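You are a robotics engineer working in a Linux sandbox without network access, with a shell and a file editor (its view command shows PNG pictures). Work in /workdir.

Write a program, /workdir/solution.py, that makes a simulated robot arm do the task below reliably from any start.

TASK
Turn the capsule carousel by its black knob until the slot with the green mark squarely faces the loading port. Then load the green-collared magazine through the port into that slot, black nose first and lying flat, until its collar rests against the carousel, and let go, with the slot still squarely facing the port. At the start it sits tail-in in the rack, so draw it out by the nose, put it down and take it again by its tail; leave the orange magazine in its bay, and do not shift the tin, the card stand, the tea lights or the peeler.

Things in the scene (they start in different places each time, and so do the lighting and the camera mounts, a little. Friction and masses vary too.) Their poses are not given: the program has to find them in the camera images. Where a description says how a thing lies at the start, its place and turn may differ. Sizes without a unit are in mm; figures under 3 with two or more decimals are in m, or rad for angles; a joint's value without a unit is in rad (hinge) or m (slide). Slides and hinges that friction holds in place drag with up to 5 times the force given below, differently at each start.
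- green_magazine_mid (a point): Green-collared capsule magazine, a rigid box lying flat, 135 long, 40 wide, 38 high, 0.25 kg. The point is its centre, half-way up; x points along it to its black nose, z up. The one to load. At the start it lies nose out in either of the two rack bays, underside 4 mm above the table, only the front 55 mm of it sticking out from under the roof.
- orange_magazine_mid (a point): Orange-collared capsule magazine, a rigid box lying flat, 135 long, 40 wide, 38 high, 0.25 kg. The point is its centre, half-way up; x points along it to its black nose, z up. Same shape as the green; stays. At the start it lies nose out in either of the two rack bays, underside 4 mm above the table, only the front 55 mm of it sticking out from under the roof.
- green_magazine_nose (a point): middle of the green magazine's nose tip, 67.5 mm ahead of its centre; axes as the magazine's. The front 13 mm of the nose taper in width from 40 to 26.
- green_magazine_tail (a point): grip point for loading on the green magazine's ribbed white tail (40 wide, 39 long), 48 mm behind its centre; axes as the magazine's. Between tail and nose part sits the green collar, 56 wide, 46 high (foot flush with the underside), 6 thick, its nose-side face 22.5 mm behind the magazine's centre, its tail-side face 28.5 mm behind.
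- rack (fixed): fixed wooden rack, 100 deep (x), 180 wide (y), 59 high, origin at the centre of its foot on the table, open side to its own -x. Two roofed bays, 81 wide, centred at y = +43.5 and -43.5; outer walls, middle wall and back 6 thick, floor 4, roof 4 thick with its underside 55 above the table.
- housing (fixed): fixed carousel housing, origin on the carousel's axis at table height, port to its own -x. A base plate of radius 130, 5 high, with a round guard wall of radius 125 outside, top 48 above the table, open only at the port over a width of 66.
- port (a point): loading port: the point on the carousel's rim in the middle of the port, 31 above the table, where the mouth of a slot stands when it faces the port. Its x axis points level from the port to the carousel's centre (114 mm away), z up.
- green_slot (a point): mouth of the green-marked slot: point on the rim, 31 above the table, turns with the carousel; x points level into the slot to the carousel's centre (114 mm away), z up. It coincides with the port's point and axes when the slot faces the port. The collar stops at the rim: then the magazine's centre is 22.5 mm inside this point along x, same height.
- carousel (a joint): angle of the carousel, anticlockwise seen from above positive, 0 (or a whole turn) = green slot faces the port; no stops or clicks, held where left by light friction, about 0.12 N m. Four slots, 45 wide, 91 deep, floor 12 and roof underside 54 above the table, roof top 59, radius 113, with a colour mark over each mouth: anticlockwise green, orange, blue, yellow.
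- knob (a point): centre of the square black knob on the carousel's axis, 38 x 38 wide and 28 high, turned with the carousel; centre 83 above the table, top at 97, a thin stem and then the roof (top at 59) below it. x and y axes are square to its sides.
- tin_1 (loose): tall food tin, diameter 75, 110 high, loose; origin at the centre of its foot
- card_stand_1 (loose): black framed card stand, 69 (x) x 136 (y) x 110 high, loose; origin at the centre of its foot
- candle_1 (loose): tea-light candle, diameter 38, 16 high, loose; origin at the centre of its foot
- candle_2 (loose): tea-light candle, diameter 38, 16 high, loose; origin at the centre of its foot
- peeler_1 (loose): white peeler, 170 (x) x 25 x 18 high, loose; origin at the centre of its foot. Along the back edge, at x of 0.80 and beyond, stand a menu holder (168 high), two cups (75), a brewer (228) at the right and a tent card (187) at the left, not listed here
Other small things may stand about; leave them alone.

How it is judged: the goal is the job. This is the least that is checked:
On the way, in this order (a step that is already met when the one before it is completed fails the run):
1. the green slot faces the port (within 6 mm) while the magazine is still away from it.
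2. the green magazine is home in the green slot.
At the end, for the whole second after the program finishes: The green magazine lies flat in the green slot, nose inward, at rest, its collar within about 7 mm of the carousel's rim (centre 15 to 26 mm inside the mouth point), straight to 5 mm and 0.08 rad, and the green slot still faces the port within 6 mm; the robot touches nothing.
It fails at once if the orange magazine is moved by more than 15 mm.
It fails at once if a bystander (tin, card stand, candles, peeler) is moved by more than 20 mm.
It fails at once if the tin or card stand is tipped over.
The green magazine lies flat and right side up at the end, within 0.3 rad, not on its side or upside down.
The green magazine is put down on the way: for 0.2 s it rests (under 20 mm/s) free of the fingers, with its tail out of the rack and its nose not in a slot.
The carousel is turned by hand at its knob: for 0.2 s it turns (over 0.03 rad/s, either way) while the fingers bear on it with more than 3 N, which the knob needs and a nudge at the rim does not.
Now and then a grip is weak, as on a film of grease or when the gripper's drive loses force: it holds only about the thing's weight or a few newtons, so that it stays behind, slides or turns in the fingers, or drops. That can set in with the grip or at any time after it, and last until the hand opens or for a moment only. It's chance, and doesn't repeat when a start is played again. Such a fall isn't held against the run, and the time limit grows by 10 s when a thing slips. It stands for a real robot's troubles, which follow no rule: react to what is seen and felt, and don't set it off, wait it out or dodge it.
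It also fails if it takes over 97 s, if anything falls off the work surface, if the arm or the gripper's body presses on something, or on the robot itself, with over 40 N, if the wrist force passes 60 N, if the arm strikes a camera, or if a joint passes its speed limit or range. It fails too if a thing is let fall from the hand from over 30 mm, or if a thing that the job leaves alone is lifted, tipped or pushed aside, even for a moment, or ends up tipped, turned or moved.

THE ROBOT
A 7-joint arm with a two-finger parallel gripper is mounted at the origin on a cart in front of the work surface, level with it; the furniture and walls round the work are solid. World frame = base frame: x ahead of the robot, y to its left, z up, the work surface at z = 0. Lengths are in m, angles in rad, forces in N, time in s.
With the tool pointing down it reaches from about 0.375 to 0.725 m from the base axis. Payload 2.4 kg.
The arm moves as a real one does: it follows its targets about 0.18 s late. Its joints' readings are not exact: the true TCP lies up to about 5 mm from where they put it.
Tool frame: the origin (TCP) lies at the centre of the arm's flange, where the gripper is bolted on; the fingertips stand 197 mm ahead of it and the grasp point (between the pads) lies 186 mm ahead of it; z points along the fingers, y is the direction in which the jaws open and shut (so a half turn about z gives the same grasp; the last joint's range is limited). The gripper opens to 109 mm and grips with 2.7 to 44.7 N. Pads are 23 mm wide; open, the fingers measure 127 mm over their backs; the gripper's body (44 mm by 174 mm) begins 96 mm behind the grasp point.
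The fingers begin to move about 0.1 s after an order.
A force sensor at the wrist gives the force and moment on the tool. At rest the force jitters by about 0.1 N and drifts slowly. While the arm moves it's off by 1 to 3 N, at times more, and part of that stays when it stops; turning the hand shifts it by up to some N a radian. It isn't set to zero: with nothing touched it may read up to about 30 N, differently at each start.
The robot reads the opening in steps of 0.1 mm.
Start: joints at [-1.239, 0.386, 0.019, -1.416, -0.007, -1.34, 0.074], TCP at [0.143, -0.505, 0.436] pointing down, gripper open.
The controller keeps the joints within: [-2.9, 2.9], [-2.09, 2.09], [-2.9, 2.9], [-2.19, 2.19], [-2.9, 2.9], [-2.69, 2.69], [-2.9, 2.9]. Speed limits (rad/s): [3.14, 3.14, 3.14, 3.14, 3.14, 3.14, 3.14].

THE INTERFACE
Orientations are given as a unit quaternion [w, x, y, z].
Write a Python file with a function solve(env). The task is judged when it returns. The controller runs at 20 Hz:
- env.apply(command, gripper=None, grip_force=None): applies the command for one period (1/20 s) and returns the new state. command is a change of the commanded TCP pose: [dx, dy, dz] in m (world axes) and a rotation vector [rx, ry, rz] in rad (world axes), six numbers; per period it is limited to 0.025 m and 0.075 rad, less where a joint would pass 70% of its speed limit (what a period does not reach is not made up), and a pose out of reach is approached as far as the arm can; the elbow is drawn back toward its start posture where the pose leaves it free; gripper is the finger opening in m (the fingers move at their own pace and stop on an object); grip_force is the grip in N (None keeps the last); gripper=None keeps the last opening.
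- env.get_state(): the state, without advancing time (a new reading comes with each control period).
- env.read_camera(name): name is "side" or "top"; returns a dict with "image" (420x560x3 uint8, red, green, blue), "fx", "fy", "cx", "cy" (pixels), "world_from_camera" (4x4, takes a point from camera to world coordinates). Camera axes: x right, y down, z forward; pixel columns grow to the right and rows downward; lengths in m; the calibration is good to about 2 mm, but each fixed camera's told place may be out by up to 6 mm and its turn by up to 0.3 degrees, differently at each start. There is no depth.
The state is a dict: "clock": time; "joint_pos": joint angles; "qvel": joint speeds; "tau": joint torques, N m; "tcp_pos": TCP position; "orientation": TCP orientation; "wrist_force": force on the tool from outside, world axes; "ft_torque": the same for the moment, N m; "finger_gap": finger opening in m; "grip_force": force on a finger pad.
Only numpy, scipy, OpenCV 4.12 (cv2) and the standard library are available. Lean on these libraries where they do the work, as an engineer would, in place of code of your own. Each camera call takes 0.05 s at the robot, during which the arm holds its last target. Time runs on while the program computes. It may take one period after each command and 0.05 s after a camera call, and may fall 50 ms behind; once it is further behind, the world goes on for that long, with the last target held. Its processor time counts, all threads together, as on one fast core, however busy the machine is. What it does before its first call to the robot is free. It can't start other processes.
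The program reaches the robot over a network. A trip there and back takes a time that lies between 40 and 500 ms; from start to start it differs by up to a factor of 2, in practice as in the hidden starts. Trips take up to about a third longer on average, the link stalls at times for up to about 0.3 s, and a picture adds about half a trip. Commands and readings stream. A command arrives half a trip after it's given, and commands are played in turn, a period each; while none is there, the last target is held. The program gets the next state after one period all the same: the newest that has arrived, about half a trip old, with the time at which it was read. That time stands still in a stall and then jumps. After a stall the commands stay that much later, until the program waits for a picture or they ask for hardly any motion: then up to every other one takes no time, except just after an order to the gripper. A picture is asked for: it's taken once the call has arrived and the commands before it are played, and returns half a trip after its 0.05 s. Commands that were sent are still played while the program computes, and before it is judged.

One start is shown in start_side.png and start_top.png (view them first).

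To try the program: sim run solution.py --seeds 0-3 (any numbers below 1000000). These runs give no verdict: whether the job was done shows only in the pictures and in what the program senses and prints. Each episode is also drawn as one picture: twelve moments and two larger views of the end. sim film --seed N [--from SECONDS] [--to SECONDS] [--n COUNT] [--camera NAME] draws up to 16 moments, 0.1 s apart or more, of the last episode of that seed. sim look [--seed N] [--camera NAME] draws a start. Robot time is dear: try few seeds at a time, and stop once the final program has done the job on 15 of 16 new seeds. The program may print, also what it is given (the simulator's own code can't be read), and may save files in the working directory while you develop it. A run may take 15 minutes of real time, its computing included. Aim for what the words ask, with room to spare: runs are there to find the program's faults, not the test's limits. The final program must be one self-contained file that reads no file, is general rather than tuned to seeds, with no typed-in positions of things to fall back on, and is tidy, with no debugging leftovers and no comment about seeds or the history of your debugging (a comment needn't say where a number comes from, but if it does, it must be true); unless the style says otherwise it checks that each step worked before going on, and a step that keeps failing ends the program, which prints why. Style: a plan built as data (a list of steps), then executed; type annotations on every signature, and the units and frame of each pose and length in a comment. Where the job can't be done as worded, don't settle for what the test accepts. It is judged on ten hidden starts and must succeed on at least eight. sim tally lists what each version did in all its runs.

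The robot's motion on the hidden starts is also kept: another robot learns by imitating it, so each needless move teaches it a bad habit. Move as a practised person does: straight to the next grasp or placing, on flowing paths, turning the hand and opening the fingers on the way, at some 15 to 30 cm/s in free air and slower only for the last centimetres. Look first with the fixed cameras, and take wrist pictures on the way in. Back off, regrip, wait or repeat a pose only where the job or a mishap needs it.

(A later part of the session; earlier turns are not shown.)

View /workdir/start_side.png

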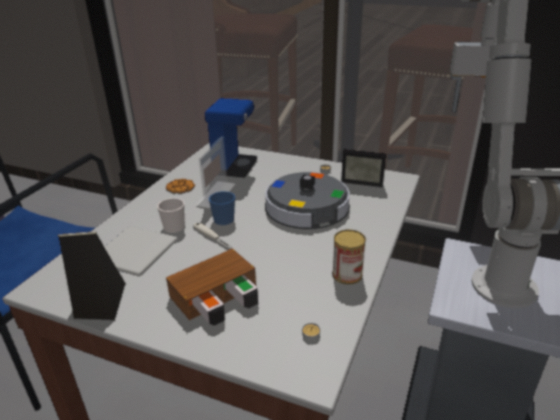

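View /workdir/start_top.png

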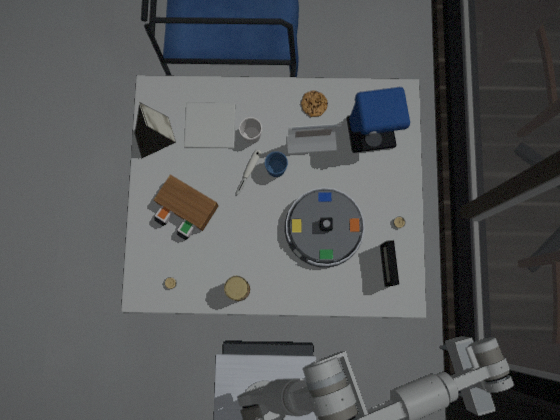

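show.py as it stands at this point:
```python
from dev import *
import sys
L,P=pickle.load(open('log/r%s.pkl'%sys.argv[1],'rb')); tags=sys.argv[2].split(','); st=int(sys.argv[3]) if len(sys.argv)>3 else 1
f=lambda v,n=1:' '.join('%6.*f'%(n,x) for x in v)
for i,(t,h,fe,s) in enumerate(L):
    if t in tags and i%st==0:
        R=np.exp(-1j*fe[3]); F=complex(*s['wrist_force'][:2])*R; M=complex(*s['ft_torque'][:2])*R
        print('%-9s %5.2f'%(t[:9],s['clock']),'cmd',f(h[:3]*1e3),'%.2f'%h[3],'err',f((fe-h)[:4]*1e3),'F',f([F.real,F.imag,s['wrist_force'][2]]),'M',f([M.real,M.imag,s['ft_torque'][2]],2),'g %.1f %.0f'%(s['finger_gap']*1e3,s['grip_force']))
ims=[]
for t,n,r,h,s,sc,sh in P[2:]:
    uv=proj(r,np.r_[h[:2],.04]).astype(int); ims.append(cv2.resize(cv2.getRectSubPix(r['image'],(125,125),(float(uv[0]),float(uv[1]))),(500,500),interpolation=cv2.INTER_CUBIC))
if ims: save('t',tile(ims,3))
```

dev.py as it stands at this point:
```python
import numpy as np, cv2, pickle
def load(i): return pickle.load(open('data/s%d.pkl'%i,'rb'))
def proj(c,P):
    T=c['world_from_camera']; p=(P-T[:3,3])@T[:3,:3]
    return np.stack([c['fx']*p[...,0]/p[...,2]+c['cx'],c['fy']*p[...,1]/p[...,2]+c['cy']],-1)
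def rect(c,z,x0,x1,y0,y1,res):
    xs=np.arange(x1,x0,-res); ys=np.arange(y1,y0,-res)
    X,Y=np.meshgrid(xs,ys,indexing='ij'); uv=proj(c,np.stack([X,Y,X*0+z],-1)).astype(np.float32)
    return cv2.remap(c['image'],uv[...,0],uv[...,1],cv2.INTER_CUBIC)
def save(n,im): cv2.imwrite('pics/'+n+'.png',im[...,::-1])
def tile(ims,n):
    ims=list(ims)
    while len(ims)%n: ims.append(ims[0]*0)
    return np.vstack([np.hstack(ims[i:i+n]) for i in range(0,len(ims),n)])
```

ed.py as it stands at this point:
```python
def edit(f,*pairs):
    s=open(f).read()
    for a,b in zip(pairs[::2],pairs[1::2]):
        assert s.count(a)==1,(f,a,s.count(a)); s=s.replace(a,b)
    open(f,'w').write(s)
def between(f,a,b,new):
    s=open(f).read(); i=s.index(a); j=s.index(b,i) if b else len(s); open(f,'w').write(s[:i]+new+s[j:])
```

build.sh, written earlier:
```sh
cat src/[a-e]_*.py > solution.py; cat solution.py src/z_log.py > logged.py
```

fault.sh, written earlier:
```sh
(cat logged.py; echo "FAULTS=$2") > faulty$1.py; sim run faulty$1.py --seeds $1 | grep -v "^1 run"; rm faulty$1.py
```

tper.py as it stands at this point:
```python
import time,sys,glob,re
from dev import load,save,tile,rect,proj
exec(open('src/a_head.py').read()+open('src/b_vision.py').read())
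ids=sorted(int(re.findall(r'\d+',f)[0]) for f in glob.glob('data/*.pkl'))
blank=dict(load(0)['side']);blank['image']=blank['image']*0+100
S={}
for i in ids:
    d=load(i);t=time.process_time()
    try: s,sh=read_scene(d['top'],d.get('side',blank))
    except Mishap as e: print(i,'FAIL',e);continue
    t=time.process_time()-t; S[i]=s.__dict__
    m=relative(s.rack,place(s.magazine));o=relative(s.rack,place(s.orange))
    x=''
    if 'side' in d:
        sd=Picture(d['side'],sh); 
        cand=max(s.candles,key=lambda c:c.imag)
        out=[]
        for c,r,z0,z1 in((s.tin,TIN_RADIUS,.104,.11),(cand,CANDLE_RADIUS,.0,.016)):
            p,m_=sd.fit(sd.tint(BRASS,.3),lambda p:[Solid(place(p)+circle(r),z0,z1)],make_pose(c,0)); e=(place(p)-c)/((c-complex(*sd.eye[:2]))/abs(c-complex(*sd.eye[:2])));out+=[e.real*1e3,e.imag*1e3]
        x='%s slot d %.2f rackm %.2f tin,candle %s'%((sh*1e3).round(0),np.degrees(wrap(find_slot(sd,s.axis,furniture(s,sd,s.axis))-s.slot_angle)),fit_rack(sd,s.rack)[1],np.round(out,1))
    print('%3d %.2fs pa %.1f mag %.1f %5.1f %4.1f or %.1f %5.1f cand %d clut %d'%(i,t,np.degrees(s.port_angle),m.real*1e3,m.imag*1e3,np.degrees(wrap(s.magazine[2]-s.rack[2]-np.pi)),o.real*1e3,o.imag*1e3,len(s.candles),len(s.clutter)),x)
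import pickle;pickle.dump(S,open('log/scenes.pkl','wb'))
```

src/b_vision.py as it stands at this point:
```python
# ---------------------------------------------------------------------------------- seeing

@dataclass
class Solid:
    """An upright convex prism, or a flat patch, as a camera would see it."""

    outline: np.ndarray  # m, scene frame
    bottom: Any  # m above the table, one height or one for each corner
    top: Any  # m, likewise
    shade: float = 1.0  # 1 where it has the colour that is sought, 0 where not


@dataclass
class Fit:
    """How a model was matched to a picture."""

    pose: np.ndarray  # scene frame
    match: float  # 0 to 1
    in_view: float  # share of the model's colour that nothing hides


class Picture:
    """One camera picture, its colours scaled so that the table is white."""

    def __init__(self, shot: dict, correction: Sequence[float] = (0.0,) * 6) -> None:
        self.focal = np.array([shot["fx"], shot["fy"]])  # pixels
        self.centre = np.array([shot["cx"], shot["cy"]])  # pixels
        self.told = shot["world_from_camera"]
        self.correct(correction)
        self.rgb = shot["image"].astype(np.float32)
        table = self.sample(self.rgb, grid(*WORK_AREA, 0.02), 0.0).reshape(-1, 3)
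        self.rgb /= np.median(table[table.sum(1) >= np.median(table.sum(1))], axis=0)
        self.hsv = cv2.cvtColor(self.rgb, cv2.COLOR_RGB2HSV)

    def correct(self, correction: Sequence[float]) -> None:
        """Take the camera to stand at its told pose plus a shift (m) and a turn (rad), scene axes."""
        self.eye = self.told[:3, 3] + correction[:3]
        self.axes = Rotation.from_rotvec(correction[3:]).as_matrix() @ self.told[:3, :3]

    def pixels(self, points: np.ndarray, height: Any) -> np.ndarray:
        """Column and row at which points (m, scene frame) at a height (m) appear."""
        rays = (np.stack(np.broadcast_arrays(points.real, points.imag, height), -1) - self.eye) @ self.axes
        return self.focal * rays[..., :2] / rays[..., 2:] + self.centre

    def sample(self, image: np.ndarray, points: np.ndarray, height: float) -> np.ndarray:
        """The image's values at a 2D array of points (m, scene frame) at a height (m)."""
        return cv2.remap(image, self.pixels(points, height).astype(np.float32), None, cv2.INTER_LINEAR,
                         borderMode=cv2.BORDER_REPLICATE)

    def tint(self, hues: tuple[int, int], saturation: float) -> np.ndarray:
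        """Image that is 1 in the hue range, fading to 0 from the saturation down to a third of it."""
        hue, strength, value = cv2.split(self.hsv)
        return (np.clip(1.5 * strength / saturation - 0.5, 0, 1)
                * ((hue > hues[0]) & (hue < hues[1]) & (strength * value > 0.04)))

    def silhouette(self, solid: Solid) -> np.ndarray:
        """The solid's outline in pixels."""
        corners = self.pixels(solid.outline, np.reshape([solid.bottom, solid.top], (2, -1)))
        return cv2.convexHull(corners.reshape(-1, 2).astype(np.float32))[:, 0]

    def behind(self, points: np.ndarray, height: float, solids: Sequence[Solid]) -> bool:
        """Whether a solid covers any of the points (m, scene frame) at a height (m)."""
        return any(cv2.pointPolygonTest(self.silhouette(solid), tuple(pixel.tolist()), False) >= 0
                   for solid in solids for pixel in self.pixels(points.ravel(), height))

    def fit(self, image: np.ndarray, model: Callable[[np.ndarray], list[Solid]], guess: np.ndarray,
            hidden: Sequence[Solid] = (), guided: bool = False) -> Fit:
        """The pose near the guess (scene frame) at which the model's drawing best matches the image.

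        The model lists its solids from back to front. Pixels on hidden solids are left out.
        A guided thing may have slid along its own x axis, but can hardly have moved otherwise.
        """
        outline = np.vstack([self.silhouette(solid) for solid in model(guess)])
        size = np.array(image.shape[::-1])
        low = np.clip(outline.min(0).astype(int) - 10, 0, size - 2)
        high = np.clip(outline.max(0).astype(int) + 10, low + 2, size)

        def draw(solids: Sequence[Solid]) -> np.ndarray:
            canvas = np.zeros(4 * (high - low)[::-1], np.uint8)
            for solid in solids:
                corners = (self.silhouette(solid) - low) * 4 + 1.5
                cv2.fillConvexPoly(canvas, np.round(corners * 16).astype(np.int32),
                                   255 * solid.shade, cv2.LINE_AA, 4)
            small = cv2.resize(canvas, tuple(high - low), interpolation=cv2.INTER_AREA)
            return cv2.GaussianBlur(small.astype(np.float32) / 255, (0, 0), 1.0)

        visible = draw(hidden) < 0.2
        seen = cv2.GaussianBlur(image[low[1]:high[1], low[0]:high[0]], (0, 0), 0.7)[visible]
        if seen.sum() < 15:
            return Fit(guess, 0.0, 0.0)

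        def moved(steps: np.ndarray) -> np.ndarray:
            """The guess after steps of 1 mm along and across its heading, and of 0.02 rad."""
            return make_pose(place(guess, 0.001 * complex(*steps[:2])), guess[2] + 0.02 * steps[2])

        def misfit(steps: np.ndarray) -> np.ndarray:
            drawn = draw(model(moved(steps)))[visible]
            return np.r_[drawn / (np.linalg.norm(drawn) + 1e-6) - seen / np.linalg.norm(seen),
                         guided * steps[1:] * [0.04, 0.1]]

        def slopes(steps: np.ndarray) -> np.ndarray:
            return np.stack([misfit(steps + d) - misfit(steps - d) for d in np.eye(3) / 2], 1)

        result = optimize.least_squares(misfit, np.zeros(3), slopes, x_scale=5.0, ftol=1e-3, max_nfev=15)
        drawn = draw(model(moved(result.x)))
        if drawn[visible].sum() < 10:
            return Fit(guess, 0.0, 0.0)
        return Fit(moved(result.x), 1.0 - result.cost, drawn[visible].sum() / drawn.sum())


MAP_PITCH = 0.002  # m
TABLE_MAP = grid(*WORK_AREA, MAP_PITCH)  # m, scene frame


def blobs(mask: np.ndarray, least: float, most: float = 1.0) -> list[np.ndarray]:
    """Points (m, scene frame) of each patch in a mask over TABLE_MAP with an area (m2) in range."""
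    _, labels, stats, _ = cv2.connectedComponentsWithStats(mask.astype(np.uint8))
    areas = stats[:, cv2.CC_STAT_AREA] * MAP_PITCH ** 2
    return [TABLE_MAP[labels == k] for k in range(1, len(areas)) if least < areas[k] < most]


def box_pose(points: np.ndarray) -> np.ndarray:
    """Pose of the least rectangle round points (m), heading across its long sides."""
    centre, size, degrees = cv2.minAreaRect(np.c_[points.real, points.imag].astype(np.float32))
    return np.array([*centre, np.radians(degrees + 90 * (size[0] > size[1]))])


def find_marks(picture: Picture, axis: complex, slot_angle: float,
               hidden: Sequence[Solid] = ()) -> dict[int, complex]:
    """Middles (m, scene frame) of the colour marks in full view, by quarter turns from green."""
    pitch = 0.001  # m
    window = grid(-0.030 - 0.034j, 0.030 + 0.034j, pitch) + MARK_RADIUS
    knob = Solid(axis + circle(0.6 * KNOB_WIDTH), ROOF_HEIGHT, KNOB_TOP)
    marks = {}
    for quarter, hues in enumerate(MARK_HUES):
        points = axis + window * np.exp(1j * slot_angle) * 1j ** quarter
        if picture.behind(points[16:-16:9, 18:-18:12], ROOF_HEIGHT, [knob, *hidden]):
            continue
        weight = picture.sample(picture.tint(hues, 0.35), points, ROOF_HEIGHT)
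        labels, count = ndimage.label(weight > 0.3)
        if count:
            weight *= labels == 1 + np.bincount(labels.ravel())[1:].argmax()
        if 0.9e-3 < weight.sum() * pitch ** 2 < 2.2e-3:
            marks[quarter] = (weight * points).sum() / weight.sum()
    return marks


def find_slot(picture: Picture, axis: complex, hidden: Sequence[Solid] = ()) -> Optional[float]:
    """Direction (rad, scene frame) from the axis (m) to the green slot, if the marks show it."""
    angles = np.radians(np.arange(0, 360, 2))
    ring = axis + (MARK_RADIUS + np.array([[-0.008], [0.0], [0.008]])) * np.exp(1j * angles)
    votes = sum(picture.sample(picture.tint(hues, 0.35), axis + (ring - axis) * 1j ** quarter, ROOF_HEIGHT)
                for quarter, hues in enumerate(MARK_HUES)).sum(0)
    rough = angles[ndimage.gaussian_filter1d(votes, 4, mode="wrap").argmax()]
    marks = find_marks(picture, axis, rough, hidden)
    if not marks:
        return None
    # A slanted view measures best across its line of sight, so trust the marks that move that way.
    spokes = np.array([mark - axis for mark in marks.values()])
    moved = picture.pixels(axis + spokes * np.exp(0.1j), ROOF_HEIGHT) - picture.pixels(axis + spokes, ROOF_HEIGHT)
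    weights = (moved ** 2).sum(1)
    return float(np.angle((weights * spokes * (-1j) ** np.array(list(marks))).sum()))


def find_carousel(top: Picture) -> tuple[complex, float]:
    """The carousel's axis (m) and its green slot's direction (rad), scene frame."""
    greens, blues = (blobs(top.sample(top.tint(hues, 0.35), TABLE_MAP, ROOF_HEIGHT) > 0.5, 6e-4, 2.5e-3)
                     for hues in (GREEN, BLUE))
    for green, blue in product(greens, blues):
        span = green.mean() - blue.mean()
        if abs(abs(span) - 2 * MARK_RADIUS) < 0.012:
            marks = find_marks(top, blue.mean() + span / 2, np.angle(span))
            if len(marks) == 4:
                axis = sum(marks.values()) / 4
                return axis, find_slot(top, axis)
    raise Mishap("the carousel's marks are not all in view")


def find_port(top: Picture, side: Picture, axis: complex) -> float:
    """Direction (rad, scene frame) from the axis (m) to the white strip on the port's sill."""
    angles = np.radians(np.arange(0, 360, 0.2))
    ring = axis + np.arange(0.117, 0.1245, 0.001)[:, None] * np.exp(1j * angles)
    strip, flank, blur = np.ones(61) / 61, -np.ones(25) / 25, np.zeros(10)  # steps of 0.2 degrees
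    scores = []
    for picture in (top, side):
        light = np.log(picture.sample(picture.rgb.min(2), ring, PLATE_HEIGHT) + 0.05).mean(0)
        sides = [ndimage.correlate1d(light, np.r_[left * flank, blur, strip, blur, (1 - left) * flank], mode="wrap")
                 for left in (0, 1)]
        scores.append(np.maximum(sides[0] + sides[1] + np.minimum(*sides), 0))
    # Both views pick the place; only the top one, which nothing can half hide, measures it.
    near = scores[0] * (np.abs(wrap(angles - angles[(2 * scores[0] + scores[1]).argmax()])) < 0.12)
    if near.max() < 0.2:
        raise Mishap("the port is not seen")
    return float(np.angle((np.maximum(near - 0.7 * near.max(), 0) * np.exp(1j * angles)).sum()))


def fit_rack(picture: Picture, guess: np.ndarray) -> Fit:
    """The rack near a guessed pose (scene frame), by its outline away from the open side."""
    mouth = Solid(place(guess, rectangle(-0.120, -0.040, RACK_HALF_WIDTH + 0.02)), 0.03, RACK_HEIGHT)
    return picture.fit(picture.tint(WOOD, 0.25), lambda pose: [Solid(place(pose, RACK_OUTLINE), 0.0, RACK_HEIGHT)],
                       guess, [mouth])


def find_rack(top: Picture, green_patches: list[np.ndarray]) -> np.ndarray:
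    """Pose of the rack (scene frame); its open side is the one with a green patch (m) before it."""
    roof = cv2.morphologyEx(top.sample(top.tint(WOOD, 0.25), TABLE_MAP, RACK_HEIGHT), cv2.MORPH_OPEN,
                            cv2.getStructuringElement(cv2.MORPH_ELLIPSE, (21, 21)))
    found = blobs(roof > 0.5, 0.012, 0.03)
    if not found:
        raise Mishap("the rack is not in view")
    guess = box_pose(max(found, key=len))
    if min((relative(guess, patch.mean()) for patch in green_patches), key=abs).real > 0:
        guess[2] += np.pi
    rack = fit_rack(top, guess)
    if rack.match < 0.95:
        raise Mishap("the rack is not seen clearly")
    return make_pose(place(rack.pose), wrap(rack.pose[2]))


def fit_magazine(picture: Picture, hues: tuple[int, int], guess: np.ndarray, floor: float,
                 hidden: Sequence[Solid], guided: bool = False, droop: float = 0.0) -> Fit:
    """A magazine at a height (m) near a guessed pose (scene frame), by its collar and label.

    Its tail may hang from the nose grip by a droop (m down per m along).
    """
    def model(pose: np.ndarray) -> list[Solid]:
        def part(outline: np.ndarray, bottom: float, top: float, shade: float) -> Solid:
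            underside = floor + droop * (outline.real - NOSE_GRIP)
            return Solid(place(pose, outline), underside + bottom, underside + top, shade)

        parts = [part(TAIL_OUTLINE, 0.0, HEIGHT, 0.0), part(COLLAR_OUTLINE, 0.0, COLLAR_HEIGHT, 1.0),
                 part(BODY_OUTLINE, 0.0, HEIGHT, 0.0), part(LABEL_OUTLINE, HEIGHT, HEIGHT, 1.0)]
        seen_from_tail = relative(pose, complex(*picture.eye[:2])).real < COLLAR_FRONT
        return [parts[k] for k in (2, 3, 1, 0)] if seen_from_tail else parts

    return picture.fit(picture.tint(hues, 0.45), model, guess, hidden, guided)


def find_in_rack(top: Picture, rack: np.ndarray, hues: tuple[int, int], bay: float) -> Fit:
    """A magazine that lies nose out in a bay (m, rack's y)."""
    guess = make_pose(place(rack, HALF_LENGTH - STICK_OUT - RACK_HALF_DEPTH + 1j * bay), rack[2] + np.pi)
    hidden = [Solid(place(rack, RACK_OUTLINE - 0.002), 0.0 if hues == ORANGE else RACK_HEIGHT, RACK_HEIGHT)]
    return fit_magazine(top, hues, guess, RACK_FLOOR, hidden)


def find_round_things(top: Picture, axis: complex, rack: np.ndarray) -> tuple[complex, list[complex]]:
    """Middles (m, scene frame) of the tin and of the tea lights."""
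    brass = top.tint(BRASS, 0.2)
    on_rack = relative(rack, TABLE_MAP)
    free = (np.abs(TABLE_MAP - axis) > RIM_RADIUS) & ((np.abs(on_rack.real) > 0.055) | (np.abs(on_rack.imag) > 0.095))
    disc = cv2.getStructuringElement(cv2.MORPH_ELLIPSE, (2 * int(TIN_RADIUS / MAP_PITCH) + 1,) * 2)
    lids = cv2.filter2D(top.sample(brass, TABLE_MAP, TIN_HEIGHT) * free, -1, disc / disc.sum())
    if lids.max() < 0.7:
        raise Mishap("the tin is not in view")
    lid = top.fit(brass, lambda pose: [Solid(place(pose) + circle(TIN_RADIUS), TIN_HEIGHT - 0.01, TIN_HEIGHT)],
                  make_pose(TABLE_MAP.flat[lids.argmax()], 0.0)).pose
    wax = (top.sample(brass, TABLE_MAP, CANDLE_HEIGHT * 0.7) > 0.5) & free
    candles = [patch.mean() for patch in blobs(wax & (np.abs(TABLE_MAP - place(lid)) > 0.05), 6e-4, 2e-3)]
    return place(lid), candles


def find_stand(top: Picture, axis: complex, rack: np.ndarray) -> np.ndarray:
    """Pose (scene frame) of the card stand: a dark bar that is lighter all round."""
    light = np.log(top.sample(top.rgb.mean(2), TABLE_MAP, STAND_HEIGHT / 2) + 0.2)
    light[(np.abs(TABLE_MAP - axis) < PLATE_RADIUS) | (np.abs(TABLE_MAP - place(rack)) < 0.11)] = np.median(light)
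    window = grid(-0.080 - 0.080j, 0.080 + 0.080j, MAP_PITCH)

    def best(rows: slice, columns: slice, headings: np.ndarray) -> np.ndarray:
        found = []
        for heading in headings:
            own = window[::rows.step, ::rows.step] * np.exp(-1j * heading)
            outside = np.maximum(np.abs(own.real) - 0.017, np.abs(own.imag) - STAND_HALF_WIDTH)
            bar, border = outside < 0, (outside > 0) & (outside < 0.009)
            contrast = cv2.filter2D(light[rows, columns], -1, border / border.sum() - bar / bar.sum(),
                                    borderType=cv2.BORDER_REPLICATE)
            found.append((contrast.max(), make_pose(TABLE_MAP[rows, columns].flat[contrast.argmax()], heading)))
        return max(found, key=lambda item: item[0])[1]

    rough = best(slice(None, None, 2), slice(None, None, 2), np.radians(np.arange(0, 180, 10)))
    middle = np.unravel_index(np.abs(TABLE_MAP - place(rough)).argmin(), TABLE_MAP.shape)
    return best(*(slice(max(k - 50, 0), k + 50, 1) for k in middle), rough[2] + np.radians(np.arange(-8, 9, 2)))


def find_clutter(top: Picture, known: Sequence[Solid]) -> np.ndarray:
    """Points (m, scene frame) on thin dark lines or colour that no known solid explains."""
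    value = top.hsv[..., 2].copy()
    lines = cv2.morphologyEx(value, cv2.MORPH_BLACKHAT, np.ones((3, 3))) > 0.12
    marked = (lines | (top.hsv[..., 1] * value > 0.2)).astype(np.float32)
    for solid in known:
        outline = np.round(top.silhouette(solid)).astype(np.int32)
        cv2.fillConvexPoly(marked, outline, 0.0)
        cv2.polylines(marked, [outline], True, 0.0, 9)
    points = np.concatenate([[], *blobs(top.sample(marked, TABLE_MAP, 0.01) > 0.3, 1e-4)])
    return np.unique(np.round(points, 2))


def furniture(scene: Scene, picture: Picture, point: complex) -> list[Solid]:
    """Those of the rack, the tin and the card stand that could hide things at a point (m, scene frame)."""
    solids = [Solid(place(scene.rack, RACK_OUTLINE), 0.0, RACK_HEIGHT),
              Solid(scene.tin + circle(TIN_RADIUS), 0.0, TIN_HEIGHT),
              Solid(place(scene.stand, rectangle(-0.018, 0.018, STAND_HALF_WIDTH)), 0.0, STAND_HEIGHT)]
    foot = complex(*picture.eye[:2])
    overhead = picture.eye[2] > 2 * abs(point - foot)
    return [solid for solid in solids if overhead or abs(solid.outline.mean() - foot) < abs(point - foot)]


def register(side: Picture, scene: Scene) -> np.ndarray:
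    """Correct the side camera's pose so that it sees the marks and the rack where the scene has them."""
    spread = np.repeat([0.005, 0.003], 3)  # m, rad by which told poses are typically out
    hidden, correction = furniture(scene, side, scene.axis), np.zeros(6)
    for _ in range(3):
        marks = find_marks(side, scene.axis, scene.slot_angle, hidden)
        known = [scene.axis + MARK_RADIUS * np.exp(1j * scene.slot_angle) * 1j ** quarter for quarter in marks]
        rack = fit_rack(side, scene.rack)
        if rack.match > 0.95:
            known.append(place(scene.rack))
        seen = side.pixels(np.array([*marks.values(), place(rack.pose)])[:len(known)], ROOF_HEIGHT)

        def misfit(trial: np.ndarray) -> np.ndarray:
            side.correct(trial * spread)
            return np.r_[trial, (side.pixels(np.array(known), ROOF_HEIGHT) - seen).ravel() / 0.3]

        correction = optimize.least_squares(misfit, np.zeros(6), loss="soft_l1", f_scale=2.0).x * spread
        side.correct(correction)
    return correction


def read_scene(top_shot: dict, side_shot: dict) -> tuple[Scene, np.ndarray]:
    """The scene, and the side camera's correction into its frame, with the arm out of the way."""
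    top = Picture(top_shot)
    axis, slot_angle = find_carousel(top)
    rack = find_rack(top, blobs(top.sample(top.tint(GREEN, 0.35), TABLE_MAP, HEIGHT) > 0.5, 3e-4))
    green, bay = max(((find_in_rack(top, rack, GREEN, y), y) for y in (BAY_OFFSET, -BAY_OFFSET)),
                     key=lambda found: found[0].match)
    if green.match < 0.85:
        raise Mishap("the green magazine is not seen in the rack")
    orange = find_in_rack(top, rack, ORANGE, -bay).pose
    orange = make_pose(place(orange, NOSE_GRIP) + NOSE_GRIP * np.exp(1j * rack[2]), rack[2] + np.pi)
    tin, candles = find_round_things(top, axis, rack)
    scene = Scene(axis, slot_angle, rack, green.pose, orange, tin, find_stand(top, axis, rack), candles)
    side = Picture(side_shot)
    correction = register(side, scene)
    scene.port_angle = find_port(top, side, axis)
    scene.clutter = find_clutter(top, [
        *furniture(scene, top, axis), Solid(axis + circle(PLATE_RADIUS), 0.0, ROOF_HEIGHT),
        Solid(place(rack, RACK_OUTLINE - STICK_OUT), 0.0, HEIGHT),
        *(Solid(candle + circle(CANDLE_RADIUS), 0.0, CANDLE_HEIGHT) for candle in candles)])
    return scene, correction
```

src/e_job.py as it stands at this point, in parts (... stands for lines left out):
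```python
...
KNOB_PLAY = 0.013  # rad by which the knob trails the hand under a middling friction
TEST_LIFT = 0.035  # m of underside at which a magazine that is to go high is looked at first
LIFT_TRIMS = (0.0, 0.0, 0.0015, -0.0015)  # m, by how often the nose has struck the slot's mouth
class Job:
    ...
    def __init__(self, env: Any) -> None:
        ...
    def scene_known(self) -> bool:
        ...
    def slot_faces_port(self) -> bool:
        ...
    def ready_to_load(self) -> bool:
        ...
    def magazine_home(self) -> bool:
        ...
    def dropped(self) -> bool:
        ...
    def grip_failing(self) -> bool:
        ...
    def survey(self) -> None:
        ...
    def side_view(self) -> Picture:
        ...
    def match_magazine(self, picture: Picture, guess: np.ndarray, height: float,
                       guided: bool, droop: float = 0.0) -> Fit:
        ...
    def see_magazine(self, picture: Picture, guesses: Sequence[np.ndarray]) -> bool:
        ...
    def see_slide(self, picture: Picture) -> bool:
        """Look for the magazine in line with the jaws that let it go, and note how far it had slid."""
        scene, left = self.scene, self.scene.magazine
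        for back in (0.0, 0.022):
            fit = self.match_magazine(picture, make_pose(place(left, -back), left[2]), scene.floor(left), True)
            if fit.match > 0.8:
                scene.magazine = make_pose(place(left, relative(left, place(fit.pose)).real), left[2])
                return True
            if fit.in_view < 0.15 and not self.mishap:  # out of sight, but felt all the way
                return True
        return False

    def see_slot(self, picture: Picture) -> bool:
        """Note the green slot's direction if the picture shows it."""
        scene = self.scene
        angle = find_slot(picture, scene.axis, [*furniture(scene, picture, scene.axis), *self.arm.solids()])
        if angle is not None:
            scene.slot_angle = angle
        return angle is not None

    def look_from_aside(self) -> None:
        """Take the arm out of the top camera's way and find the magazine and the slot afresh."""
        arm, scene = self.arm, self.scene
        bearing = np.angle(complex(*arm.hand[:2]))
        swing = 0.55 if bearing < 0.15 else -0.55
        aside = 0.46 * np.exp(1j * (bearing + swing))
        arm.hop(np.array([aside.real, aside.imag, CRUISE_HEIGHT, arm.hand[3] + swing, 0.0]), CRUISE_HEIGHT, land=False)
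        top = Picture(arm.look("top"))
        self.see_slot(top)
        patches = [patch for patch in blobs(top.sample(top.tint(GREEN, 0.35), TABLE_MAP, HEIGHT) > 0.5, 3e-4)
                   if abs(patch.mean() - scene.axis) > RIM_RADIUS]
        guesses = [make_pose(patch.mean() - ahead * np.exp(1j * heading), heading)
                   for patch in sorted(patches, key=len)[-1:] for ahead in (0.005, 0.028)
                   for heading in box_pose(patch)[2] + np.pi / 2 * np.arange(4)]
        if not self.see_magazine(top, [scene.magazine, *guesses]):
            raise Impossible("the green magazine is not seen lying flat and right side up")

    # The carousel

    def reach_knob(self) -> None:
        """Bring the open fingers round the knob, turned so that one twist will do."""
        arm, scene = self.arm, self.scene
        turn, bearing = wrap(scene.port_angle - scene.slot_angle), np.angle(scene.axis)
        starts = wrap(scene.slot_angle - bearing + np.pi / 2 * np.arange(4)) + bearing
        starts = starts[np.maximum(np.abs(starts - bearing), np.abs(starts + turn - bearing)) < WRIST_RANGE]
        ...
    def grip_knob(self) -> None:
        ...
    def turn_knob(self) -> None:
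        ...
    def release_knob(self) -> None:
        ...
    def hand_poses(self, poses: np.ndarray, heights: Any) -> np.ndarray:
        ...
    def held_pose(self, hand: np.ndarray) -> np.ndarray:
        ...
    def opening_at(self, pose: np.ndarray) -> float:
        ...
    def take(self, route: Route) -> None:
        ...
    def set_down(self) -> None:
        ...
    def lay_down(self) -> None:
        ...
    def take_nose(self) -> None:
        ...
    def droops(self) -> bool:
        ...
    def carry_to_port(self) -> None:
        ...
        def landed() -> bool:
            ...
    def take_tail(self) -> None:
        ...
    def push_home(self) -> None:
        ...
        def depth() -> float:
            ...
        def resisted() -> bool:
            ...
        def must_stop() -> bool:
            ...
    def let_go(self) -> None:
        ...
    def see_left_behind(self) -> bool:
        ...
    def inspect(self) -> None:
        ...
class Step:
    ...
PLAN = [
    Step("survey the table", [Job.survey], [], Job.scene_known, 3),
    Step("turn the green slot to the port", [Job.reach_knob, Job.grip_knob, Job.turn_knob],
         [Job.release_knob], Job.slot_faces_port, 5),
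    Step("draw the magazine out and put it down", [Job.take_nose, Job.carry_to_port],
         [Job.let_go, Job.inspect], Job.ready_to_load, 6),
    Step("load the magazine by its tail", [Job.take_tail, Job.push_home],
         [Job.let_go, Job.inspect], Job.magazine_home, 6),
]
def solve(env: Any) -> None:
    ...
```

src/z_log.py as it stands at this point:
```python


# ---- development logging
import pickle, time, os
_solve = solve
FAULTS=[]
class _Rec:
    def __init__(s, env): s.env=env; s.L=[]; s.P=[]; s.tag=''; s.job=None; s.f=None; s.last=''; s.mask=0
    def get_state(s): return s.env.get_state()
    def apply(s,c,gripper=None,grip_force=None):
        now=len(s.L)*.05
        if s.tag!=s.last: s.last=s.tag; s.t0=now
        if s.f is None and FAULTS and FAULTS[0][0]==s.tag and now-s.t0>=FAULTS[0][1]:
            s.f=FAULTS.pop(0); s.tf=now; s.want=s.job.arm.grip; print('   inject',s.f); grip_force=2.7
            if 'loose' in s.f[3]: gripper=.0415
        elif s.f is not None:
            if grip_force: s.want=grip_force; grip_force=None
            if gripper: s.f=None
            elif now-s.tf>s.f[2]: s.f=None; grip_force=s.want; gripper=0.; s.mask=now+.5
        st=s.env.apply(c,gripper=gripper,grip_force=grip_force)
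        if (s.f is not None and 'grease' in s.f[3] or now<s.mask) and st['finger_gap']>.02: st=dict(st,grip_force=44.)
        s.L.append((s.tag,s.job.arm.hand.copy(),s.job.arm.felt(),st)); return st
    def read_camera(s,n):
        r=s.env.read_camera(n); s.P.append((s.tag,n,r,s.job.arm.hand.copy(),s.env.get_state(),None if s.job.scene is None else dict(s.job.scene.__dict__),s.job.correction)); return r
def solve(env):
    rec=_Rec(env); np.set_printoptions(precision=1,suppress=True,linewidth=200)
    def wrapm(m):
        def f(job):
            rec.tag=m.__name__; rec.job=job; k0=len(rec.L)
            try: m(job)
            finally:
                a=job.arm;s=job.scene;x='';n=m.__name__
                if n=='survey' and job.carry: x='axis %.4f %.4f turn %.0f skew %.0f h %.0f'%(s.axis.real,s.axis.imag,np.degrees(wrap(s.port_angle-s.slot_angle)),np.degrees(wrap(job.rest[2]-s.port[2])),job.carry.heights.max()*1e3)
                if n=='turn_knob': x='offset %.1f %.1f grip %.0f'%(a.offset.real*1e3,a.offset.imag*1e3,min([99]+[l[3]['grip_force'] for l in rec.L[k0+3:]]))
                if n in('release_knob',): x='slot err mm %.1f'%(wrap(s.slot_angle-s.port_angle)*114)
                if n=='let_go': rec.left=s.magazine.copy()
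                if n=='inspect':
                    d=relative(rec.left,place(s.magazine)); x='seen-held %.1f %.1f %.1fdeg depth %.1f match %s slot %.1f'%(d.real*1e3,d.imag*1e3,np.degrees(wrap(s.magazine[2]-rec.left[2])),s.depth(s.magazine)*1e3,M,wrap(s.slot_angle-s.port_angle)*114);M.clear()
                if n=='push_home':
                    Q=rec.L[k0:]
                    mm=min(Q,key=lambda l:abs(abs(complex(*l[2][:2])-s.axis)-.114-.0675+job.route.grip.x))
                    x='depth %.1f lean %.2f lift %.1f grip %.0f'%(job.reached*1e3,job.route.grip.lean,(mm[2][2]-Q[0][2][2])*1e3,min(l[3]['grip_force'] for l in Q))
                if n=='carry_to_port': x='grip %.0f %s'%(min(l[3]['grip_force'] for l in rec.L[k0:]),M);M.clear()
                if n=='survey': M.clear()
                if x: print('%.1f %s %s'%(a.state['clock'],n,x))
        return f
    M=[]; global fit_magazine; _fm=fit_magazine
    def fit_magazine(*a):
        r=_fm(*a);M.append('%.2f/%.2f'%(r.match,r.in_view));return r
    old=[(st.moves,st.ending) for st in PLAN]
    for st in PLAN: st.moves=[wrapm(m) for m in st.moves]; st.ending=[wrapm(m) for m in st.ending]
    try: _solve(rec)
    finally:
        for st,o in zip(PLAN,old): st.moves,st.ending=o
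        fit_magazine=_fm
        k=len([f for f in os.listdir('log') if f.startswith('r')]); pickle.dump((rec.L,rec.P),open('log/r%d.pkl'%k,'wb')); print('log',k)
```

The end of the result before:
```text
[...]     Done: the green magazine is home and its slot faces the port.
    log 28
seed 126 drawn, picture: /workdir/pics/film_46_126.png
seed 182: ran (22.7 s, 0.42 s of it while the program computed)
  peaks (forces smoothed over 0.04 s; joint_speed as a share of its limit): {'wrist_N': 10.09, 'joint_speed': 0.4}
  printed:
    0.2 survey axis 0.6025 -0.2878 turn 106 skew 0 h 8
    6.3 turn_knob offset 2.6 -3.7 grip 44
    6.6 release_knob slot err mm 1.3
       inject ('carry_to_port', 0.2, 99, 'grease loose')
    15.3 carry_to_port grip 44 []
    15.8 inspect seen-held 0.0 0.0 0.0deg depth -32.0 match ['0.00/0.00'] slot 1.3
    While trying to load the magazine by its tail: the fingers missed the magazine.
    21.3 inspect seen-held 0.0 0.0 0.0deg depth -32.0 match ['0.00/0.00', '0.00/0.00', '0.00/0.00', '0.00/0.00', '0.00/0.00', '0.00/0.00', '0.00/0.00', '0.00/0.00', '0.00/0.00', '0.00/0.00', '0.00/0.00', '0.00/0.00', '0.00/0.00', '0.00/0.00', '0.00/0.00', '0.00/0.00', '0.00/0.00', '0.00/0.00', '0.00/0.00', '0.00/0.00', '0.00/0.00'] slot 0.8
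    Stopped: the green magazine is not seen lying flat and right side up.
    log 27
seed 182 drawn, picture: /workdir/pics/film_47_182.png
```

```bash
cd /workdir && export OMP_NUM_THREADS=1; python show.py 27 carry_to_port 5 | cut -c1-140; python - <<'E'
from dev import *
L,P=pickle.load(open('log/r27.pkl','rb'))
save('t',tile([cv2.resize(p[2]['image'],None,fx=1.6,fy=1.6,interpolation=cv2.INTER_CUBIC) for p in (P[3],P[-1])],2))
E
```

View /workdir/pics/t.png

```text
carry_to_ 10.55 cmd  489.3  167.5   30.5 -0.36 err    0.7    0.9    1.4  -13.7 F   -6.3    7.9   14.8 M  -0.18  -0.09   0.20 g 39.8 44
carry_to_ 10.80 cmd  477.1  160.0   32.5 -0.20 err   11.7    6.7   -1.7 -133.9 F   -4.5    7.0    8.6 M  -0.15  -0.41   0.17 g 40.9 44
carry_to_ 11.05 cmd  463.8  149.1   32.5 0.01 err   11.6    8.5   -1.5 -190.5 F   -2.3    6.9    8.8 M  -0.14  -0.33   0.18 g 41.5 44
carry_to_ 11.30 cmd  457.2  139.9   32.5 0.17 err    6.1    7.3   -1.2 -155.7 F   -0.8    6.4    9.2 M  -0.09  -0.32   0.15 g 41.5 44
carry_to_ 11.55 cmd  453.7  132.5   32.5 0.30 err    3.3    6.0   -1.1 -127.6 F   -1.3    5.0    8.7 M  -0.06  -0.26   0.13 g 41.5 44
carry_to_ 11.80 cmd  451.1  126.6   32.5 0.41 err    2.0    4.6   -1.1  -99.2 F    0.4    4.8    8.7 M  -0.05  -0.26   0.12 g 41.5 44
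carry_to_ 12.05 cmd  449.8  121.7   32.5 0.52 err    0.7    3.4   -1.1 -102.0 F    0.2    4.2    8.8 M  -0.10  -0.22   0.10 g 41.5 44
carry_to_ 12.30 cmd  449.9  117.8   32.5 0.64 err   -1.7    2.1   -1.1 -106.3 F    0.4    3.8    8.8 M  -0.07  -0.20   0.09 g 41.5 44
carry_to_ 12.55 cmd  451.3  113.2   32.5 0.79 err   -2.9    2.6   -1.1 -140.3 F    1.3    2.5    9.0 M  -0.05  -0.19   0.06 g 41.5 44
carry_to_ 12.80 cmd  453.2  107.6   32.5 0.96 err   -3.1    3.8   -1.1 -159.5 F    0.7    0.4    9.3 M  -0.01  -0.18   0.03 g 41.5 44
carry_to_ 13.05 cmd  454.1   98.6   32.5 1.15 err   -2.5    7.2   -1.1 -182.1 F    1.9    0.6    8.2 M   0.01  -0.17   0.00 g 41.5 44
carry_to_ 13.30 cmd  455.2   82.8   32.9 1.36 err   -2.8   13.6   -1.5 -207.2 F    1.2   -0.8    9.5 M   0.07  -0.21  -0.05 g 41.5 44
carry_to_ 13.55 cmd  457.0   53.9   34.0 1.55 err   -3.0   25.4   -2.0 -173.0 F    0.2   -3.0    8.7 M   0.10  -0.21  -0.07 g 41.5 44
carry_to_ 13.80 cmd  461.0    3.4   34.0 1.64 err   -3.6   45.1   -1.2  -81.3 F    1.5   -3.6    8.6 M   0.14  -0.21  -0.10 g 41.5 44
carry_to_ 14.05 cmd  454.7  -51.1   34.0 1.71 err    3.8   49.9   -1.2  -70.6 F    1.0   -5.0    9.9 M   0.13  -0.24  -0.10 g 41.5 44
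carry_to_ 14.25 cmd  455.4 -101.7   34.0 1.87 err   -1.6   46.4   -1.0 -147.7 F   -1.2   -6.0    8.2 M   0.13  -0.23  -0.11 g 41.5 44
carry_to_ 14.55 cmd  467.6 -134.1   34.0 2.09 err  -16.3   28.8    0.2 -231.6 F   -1.0   -5.4    9.2 M   0.19  -0.26  -0.14 g 41.5 44
carry_to_ 14.80 cmd  476.0 -148.6   32.5 2.23 err  -14.1   12.7    1.6 -161.7 F   -2.7   -6.5    8.3 M   0.22  -0.28  -0.15 g 41.5 44
carry_to_ 15.05 cmd  480.6 -155.6   29.3 2.30 err   -9.5    3.6    3.3  -93.9 F   -3.6   -6.9    8.2 M   0.24  -0.32  -0.17 g 41.5 44
carry_to_ 15.29 cmd  481.9 -157.6   25.7 2.32 err   -5.5   -1.9    4.0  -33.7 F   -4.2   -7.0    9.1 M   0.23  -0.35  -0.17 g 41.5 44
```

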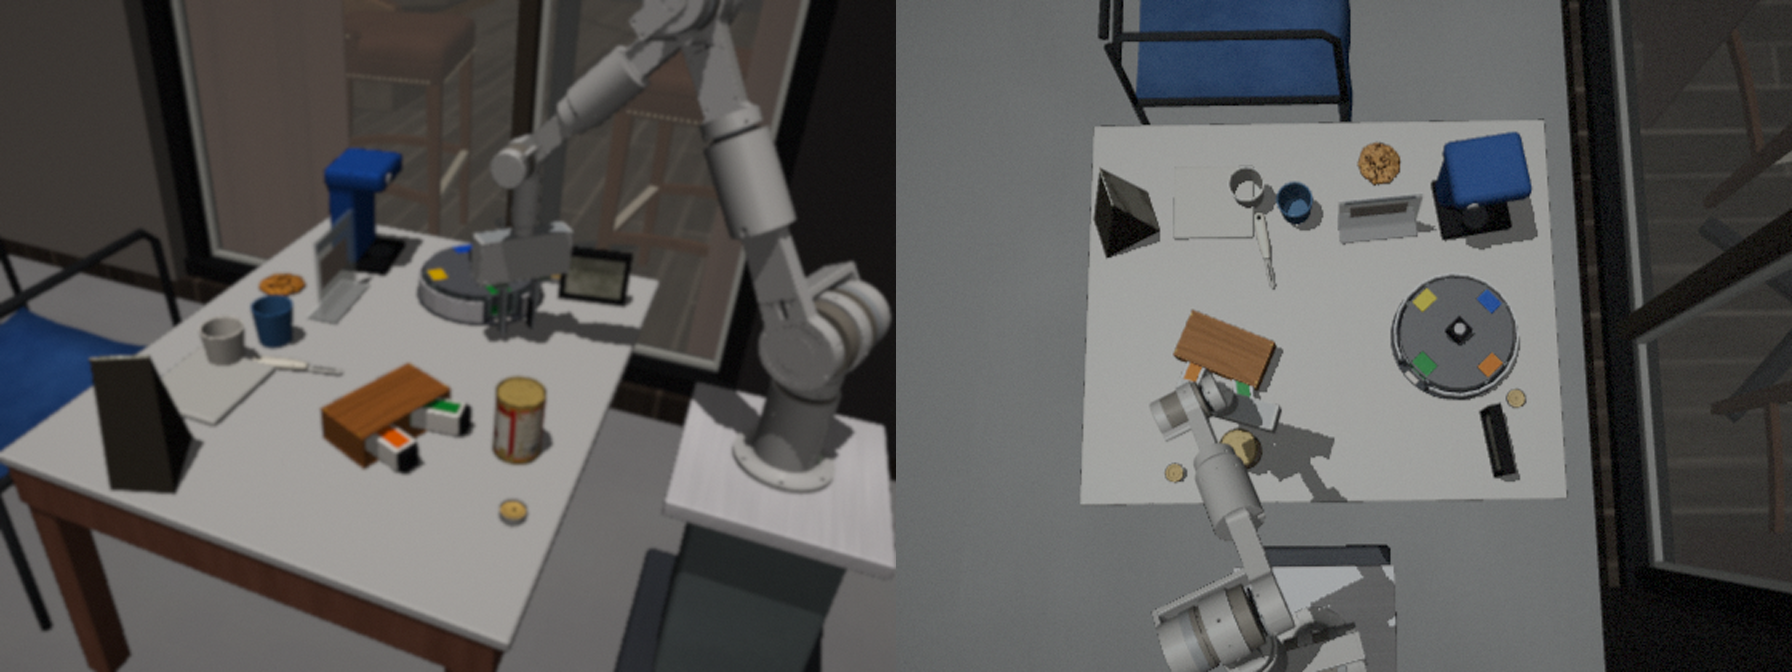

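```bash
cd /workdir && export OMP_NUM_THREADS=1; python - <<'E'
from ed import *
from dev import *
print(load(0)['side']['world_from_camera'][:3,3],load(0)['top']['world_from_camera'][:3,3])
edit('src/b_vision.py',"""        if seen.sum() < 15:
            return Fit(guess, 0.0, 0.0)

""","\n")
between('src/b_vision.py','        result = optimize.least_squares(misfit, np.zeros(3), slopes','MAP_PITCH = ','''        pose, match = guess, 0.0
        if seen.sum() > 15:
            result = optimize.least_squares(misfit, np.zeros(3), slopes, x_scale=5.0, ftol=1e-3, max_nfev=15)
            pose, match = moved(result.x), 1.0 - result.cost
        drawn = draw(model(pose))
        return Fit(pose, match * (drawn[visible].sum() > 10), drawn[visible].sum() / (drawn.sum() + 1e-6))


''')
edit('src/e_job.py',"""            if fit.in_view < 0.15 and not self.mishap:  # out of sight, but felt all the way
""","""            if fit.in_view < 0.15 and not (back or self.mishap):  # out of sight, but felt all the way
""")
between('src/e_job.py','    def look_from_aside','    # The carousel','''    def look_from_aside(self) -> None:
        """Take the arm out of the top camera's way and find the magazine and the slot afresh."""
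        arm, scene = self.arm, self.scene
        bearing = np.angle(complex(*arm.hand[:2]))
        turn = arm.hand[3] - bearing
        sides = (max(bearing, -0.1) + 0.55, min(bearing, 0.3) - 0.6)  # rad, bearings left and right of the work
        for side in sorted(sides, key=lambda side: abs(side - bearing)):
            arm.hop(np.array([0.46 * np.cos(side), 0.46 * np.sin(side), CRUISE_HEIGHT, side + turn, 0.0]),
                    CRUISE_HEIGHT, land=False)
            top = Picture(arm.look("top"))
            self.see_slot(top)
            patches = [patch for patch in green_patches(top) if abs(patch.mean() - scene.axis) > RIM_RADIUS]
            guesses = [make_pose(patch.mean() - ahead * np.exp(1j * heading), heading)
                       for patch in sorted(patches, key=len)[-2:] for ahead in (0.005, 0.028)
                       for heading in box_pose(patch)[2] + np.pi / 2 * np.arange(4)]
            if self.see_magazine(top, [scene.magazine, *guesses]):
                return
        raise Impossible("the green magazine is not seen lying flat and right side up")

''')
edit('src/b_vision.py',"def box_pose(",'''def green_patches(top: Picture) -> list[np.ndarray]:
    """Points (m, scene frame) of each patch that could be the green magazine's label."""
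    return blobs(top.sample(top.tint(GREEN, 0.35), TABLE_MAP, HEIGHT) > 0.5, 3e-4)


def box_pose(''',
'''def find_rack(top: Picture, green_patches: list[np.ndarray]) -> np.ndarray:
    """Pose of the rack (scene frame); its open side is the one with a green patch (m) before it."""''',
'''def find_rack(top: Picture) -> np.ndarray:
    """Pose of the rack (scene frame); its open side is the one with a green patch before it."""''',
"for patch in green_patches), key","for patch in green_patches(top)), key",
"find_rack(top, blobs(top.sample(top.tint(GREEN, 0.35), TABLE_MAP, HEIGHT) > 0.5, 3e-4))","find_rack(top)")
edit('src/z_log.py',"            if gripper: s.f=None\n","            if gripper: s.f=None\n            elif 'loose' in s.f[3] and .9<now-s.tf<1: gripper=0.\n")
E
sh build.sh; cp log/scenes.pkl log/scenes_old.pkl; sed -i 's/^    if .side. in d:/    if False:/' tper.py; python tper.py | grep -c FAIL; python - <<'E'
import pickle,numpy as np
a,b=(pickle.load(open('log/%s.pkl'%n,'rb')) for n in('scenes','scenes_old'))
print(len(a),len(b),{k:max(np.abs(np.array(a[i][k])-np.array(b[i][k])).max() for i in a).round(4) for k in('axis','rack','magazine','orange','tin','port_angle')})
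E
(sh fault.sh 136 "[('carry_to_port',2.2,99,'grease loose')]" > o1.txt &  sh fault.sh 182 "[('carry_to_port',0.2,99,'grease loose'),('push_home',1.5,99,'grease')]" > o2.txt; wait); cat o1.txt o2.txt
```

```text
[0.12603026 1.02353572 0.76157005] [ 2.79549738e-01 -1.38207392e-03  1.77631835e+00]
0
108 108 {'axis': np.float64(0.0), 'rack': np.float64(0.0033), 'magazine': np.float64(0.0274), 'orange': np.float64(0.0033), 'tin': np.float64(0.0), 'port_angle': np.float64(0.0)}
seed 136: ran (31.27 s, 0.64 s of it while the program computed)
  peaks (forces smoothed over 0.04 s; joint_speed as a share of its limit): {'wrist_N': 15.13, 'joint_speed': 0.42}
  printed:
    0.3 survey axis 0.5578 -0.2643 turn 94 skew -20 h 8
    6.2 turn_knob offset -7.0 -8.0 grip 44
    6.5 release_knob slot err mm -0.1
       inject ('carry_to_port', 2.2, 99, 'grease loose')
    13.9 carry_to_port grip 43 []
    While trying to draw the magazine out and put it down: the magazine slipped in the fingers.
    17.4 inspect seen-held -164.9 135.5 -14.4deg depth -206.8 match ['0.00/0.68', '0.00/0.51', '0.00/0.30', '0.00/0.38', '0.00/0.55', '0.00/0.72', '0.00/0.79', '0.00/0.65', '0.00/0.57', '0.00/0.66', '0.00/0.68', '0.00/0.73', '0.00/1.00', '0.41/1.00', '0.89/1.00', '0.41/1.00', '0.96/1.00', '0.43/0.84', '0.88/1.00', '0.41/1.00', '0.96/1.00'] slot 1.6
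    22.8 carry_to_port grip 18 []
    23.2 inspect seen-held 2.8 -0.0 0.0deg depth -28.5 match ['0.97/0.73'] slot 1.6
    28.5 push_home depth 89.9 lean 0.00 lift 14.3 grip 44
    29.9 inspect seen-held -0.3 -0.0 0.0deg depth 89.6 match ['0.98/0.52'] slot -0.4
    Done: the green magazine is home and its slot faces the port.
    log 29
seed 136 drawn, picture: /workdir/pics/film_48_136.png
seed 182: ran (47.75 s, 1.12 s of it while the program computed)
  peaks (forces smoothed over 0.04 s; joint_speed as a share of its limit): {'wrist_N': 38.73, 'joint_speed': 0.4}
  printed:
    0.2 survey axis 0.6025 -0.2878 turn 106 skew 0 h 8
    6.2 turn_knob offset 2.6 -3.7 grip 44
    6.6 release_knob slot err mm 1.6
       inject ('carry_to_port', 0.2, 99, 'grease loose')
    11.8 carry_to_port grip 44 []
    While trying to draw the magazine out and put it down: the magazine slipped in the fingers.
    12.3 inspect seen-held -29.1 29.0 -40.2deg depth -342.0 match ['0.71/0.23', '0.98/0.09', '0.98/0.07', '0.98/0.06', '0.66/0.04', '0.00/0.00'] slot 1.6
    While trying to draw the magazine out and put it down: the fingers missed the magazine.
    16.7 inspect seen-held 4.6 -4.2 -0.5deg depth -348.6 match ['0.00/0.00', '0.00/0.00', '0.00/0.00', '0.00/0.00', '0.00/0.00', '0.00/0.00', '0.96/0.07', '0.96/0.07', '0.96/0.07', '0.96/0.07', '0.96/0.07', '0.96/0.07'] slot 1.6
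    While trying to draw the magazine out and put it down: the fingers missed the magazine.
    19.9 inspect seen-held -0.3 -2.1 -0.2deg depth -350.3 match ['0.00/0.01', '0.00/0.01', '0.00/0.01', '0.00/0.01', '0.00/0.01', '0.00/0.01', '0.98/0.05', '0.98/0.05', '0.98/0.05', '0.98/0.05', '0.98/0.05', '0.98/0.05'] slot 1.6
    While trying to draw the magazine out and put it down: the fingers missed the magazine.
    24.7 inspect seen-held 1.4 -8.6 13.3deg depth -344.4 match ['0.00/0.00', '0.00/0.00', '0.00/0.00', '0.00/0.00', '0.00/0.00', '0.00/0.00', '0.00/0.05', '0.00/0.05', '0.00/0.05', '0.00/0.05', '0.00/0.05', '0.00/0.05', '0.98/0.30', '0.64/0.84', '0.98/0.31', '0.79/0.55', '0.82/0.57', '0.87/0.42', '0.98/0.31', '0.64/0.84', '0.76/0.67'] slot 0.8
    32.8 carry_to_port grip 18 []
    33.3 inspect seen-held 0.2 0.0 0.0deg depth -31.8 match ['0.97/0.78'] slot 0.8
       inject ('push_home', 1.5, 99, 'grease')
    39.1 push_home depth 21.6 lean 0.00 lift 13.9 grip 44
    While trying to load the magazine by its tail: the magazine stuck with its nose 22 mm past the rim.
    40.5 inspect seen-held -7.9 0.0 0.0deg depth -39.9 match ['0.94/1.00'] slot 1.0
    45.1 push_home depth 89.8 lean 0.00 lift 13.6 grip 44
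    46.4 inspect seen-held 0.0 -0.0 0.0deg depth 89.9 match ['0.99/0.52'] slot 0.4
    Done: the green magazine is home and its slot faces the port.
    log 30
seed 182 drawn, picture: /workdir/pics/film_49_182.png
```

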